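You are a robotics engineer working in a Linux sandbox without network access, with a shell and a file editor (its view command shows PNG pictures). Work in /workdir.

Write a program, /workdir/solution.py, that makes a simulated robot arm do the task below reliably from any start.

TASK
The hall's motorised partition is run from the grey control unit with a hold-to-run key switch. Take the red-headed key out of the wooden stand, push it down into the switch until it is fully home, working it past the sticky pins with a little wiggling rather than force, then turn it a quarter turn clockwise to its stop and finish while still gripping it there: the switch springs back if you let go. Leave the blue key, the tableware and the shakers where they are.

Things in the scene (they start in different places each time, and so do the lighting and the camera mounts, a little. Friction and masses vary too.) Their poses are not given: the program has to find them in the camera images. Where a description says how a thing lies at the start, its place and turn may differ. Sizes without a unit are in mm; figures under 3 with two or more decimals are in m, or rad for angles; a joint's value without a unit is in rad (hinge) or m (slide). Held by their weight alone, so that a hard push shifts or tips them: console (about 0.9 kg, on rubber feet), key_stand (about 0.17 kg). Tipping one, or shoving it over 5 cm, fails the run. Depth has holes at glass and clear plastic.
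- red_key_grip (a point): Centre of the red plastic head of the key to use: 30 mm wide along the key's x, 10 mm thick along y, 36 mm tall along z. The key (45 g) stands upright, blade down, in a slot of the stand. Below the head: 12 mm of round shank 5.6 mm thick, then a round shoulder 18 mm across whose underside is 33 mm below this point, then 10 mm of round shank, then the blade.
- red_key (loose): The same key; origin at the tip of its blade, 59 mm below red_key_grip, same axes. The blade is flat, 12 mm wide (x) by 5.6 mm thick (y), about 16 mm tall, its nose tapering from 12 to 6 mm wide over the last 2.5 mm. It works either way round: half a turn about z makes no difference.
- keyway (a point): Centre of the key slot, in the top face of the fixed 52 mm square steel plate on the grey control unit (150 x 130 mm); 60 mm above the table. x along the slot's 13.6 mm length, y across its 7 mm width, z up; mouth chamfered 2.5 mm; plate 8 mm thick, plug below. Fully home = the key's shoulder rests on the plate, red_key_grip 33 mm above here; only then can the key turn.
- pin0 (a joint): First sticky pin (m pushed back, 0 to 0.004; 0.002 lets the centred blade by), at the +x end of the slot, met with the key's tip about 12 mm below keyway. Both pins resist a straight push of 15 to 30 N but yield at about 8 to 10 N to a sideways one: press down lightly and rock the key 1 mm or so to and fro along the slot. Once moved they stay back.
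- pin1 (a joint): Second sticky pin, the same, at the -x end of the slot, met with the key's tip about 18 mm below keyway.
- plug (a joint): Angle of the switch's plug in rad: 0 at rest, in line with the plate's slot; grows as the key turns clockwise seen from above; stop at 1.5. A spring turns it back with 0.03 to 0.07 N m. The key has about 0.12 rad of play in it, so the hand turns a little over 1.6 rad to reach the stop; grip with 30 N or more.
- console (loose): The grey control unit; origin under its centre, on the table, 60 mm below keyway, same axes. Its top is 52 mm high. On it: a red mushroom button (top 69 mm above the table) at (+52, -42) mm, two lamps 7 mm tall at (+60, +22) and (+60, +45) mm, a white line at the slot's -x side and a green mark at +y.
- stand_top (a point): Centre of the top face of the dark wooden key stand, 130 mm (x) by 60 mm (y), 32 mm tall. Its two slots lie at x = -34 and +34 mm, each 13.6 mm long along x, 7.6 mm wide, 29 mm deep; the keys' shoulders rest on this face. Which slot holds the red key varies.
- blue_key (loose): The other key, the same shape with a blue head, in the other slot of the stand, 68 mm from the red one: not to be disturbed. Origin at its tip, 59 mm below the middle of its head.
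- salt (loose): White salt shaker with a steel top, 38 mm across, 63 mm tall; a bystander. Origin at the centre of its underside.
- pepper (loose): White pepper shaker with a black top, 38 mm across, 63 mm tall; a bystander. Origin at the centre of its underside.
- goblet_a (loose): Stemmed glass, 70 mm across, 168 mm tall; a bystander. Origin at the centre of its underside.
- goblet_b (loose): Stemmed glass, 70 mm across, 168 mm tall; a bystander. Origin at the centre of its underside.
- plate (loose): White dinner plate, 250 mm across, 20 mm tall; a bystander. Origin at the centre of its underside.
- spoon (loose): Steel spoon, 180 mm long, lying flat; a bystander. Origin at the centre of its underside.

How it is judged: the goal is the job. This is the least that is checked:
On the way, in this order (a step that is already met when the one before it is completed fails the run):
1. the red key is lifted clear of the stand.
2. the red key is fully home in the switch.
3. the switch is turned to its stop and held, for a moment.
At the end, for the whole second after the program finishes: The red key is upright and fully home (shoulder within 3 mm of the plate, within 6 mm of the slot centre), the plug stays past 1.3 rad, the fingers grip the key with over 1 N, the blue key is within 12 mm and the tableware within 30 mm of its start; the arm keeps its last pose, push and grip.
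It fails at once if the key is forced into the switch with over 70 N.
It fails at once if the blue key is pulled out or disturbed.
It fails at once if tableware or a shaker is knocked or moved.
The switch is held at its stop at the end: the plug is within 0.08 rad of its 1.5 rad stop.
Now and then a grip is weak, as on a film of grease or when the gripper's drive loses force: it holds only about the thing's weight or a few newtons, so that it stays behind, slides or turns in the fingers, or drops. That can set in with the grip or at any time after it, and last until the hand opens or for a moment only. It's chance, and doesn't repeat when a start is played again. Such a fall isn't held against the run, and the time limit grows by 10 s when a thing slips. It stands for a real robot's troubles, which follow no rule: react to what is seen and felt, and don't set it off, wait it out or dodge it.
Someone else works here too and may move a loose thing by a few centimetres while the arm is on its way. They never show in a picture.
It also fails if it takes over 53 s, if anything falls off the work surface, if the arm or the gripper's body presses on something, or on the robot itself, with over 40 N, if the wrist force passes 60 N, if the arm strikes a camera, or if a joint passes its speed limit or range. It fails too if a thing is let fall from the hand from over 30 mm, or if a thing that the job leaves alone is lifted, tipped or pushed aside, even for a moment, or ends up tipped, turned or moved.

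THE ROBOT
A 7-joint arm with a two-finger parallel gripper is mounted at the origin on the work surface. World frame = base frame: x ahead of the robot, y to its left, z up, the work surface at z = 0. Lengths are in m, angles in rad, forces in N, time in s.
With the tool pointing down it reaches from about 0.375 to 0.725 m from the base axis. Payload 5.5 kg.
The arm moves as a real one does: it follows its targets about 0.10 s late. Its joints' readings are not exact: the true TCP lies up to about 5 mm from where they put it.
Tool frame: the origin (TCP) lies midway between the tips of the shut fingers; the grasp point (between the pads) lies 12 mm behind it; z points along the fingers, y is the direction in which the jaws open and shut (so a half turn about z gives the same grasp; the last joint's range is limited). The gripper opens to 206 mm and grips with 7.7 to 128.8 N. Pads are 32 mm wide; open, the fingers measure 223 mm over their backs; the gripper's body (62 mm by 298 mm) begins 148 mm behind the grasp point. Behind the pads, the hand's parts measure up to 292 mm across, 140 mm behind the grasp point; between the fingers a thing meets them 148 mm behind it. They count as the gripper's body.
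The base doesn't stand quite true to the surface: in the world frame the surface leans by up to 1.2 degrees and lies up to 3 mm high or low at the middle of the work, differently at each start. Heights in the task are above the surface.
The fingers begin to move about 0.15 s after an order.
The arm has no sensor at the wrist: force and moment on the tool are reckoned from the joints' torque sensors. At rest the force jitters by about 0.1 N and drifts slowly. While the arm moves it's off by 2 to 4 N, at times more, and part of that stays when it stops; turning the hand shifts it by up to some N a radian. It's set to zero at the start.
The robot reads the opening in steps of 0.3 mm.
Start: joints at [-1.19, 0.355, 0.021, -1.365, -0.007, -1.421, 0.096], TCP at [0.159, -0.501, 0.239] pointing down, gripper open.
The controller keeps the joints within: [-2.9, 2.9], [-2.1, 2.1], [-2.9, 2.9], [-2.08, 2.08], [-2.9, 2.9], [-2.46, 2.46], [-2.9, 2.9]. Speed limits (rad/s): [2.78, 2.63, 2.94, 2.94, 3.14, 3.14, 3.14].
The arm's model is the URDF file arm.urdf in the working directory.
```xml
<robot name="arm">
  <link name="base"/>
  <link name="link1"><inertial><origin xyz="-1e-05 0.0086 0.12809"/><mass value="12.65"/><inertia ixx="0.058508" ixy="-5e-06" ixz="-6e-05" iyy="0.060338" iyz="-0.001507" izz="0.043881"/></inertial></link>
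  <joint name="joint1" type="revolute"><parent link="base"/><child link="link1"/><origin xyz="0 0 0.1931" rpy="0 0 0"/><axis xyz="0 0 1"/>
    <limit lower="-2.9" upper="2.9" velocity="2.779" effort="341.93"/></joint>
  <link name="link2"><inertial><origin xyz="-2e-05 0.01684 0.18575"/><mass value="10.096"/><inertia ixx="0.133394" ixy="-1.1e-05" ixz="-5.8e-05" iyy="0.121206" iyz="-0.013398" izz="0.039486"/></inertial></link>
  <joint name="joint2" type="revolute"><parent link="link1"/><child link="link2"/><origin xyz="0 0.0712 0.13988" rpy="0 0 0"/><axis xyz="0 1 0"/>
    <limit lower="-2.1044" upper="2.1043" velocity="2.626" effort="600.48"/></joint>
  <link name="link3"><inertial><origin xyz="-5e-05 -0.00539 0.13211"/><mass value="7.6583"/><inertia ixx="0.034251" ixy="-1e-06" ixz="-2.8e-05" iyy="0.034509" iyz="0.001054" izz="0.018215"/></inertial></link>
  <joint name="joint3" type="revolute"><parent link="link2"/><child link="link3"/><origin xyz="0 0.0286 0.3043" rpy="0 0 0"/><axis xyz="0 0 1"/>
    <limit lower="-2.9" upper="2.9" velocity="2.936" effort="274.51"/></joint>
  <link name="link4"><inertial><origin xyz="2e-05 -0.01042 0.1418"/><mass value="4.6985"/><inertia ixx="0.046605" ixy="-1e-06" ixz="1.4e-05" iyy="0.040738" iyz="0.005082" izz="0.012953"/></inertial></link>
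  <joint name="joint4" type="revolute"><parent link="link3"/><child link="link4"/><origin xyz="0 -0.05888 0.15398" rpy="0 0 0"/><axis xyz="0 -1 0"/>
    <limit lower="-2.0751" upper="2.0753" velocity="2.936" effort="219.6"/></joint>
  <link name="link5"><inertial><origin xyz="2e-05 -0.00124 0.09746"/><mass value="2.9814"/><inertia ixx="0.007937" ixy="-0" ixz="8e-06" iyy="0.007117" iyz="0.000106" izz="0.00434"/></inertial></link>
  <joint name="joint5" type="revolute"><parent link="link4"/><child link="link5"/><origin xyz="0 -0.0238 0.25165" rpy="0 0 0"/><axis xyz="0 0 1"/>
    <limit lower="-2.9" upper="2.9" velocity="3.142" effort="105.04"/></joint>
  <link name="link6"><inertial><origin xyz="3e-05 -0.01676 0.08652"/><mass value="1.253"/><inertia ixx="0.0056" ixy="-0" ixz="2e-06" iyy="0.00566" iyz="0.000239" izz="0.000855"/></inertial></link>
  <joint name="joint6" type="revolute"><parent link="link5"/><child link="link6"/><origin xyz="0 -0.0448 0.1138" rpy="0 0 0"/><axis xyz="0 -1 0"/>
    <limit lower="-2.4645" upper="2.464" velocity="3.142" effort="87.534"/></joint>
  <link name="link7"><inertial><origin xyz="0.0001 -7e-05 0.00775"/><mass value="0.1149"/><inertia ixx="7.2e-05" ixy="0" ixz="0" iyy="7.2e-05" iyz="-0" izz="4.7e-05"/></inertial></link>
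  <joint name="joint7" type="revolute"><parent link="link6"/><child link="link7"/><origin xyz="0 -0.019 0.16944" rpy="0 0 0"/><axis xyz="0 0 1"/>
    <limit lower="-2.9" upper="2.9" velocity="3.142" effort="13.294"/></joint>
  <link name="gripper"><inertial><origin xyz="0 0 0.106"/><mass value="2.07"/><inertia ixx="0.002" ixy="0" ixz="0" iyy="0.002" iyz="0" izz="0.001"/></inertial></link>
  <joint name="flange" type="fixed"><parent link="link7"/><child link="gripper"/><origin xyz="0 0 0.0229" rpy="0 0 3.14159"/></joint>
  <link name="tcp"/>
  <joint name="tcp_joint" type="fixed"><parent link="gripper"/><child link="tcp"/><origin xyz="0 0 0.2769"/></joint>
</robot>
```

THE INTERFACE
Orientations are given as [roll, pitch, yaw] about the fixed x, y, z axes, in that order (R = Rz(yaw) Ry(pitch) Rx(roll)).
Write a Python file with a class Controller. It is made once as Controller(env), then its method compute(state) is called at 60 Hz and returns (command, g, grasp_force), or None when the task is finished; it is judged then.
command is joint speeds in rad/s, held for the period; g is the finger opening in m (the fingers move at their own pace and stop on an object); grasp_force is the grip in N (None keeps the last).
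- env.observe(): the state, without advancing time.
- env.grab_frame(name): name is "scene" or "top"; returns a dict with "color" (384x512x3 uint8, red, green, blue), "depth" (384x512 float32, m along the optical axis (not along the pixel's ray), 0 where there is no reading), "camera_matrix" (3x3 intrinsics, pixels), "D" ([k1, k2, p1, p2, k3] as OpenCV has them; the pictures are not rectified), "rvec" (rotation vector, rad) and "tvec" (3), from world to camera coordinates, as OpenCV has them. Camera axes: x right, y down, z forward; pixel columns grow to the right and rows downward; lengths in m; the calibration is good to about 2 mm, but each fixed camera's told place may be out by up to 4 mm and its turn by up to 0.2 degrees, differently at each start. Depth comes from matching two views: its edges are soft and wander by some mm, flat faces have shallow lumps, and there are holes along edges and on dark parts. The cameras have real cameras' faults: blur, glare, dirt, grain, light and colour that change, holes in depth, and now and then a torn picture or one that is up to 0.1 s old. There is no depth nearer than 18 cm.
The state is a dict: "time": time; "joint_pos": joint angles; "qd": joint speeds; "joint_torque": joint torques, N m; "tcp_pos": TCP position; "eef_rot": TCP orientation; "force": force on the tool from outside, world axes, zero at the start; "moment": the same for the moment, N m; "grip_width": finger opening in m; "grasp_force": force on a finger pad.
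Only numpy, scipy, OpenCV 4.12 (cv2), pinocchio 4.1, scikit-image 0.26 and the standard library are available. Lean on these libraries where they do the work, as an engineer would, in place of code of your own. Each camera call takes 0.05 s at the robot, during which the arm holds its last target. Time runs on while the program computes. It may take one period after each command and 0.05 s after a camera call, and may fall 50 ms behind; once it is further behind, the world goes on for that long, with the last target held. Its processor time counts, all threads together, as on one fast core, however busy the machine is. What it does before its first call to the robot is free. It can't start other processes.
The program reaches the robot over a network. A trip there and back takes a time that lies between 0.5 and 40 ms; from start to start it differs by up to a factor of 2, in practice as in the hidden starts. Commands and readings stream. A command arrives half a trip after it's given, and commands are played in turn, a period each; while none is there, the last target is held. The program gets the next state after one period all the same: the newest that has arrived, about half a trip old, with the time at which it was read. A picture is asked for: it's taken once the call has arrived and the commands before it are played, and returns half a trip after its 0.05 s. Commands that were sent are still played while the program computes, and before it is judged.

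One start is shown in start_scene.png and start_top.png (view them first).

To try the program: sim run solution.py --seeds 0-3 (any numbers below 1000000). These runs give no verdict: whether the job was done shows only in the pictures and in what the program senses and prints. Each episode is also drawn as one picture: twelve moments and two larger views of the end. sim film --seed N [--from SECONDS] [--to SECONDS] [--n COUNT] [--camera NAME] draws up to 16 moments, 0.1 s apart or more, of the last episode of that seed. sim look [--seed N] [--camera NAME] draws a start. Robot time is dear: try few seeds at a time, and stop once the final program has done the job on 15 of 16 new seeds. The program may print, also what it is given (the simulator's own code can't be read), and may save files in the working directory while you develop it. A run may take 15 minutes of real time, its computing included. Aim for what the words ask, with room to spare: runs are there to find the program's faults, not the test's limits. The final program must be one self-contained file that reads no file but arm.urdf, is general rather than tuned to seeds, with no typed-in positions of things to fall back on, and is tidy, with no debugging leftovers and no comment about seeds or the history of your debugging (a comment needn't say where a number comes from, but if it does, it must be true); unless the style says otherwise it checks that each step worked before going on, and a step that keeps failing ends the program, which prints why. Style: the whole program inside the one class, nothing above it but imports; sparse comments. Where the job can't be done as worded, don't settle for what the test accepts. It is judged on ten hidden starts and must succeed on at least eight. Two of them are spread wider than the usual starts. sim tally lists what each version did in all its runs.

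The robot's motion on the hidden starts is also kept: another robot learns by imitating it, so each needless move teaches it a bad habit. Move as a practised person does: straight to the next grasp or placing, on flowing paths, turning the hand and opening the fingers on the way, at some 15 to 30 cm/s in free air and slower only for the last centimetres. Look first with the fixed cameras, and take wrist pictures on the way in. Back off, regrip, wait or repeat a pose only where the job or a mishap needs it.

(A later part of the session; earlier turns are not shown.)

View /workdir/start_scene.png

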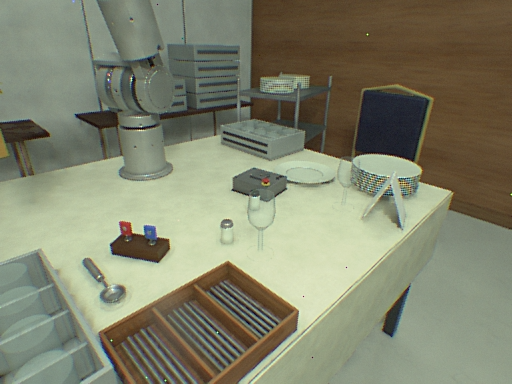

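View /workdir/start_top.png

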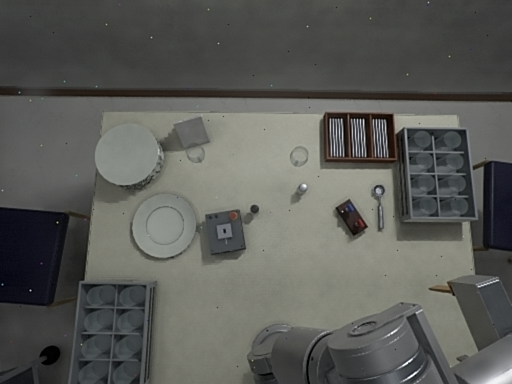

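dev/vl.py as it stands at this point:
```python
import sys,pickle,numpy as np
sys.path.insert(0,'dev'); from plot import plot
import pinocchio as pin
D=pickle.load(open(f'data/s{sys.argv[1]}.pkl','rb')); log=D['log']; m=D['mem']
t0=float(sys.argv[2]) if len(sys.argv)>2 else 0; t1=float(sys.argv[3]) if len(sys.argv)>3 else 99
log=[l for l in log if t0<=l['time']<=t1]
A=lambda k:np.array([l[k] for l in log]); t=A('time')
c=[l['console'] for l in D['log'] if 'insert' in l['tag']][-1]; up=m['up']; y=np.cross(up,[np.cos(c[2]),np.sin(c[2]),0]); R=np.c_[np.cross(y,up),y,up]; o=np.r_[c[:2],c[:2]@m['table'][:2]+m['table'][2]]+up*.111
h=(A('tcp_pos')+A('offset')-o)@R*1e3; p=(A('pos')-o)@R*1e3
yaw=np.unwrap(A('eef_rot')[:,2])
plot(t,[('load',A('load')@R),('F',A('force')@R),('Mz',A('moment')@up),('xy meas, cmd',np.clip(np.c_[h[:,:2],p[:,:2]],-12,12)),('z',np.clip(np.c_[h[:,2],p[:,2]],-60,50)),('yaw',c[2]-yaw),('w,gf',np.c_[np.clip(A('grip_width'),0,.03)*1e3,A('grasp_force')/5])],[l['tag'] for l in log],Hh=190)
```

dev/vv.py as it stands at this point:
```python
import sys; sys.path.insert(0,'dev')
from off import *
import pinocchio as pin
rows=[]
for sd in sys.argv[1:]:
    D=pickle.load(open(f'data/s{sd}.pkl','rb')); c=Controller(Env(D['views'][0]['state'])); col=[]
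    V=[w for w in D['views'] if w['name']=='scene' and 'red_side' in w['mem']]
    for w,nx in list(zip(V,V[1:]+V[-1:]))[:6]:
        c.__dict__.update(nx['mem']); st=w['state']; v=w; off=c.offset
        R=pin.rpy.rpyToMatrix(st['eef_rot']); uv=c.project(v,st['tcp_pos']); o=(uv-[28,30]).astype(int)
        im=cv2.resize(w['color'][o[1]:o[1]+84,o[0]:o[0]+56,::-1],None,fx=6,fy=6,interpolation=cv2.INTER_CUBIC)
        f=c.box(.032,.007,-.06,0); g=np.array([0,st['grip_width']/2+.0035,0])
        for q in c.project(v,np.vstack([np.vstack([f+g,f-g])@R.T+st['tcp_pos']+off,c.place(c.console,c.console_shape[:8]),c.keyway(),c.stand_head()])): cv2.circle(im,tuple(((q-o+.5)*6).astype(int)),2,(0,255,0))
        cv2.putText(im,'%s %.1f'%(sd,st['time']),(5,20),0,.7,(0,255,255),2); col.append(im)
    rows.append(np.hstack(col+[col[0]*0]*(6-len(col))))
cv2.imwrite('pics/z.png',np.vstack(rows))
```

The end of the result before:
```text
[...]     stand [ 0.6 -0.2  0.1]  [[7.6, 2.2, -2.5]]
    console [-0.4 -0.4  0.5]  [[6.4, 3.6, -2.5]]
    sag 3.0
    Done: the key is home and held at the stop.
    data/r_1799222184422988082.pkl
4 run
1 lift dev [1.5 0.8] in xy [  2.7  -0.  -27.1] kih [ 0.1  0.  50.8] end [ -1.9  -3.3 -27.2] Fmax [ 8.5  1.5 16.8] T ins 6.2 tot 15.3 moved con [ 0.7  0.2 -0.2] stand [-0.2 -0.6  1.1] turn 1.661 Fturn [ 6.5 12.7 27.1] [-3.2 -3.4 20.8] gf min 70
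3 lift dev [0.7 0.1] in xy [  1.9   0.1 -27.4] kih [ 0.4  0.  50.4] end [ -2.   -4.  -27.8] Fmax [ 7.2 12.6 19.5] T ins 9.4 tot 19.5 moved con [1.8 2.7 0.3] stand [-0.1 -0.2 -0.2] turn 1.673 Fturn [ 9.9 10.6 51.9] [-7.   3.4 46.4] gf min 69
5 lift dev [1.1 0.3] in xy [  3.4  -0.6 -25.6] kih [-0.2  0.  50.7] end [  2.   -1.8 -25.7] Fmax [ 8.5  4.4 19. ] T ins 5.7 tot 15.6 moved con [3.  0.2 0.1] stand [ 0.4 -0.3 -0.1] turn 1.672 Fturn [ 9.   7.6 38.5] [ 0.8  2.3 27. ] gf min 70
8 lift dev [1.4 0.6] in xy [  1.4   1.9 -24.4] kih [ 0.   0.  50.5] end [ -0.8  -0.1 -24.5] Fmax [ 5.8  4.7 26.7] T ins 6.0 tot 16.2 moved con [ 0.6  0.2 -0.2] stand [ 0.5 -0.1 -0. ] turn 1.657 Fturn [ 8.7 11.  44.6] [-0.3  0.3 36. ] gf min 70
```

```bash
cd /workdir; for s in 3 8; do python dev/vl.py $s 7; cp pics/p.png pics/p$s.png; done; python dev/vv.py 3 8
```

View /workdir/pics/p3.png

View /workdir/pics/p8.png

View /workdir/pics/z.png

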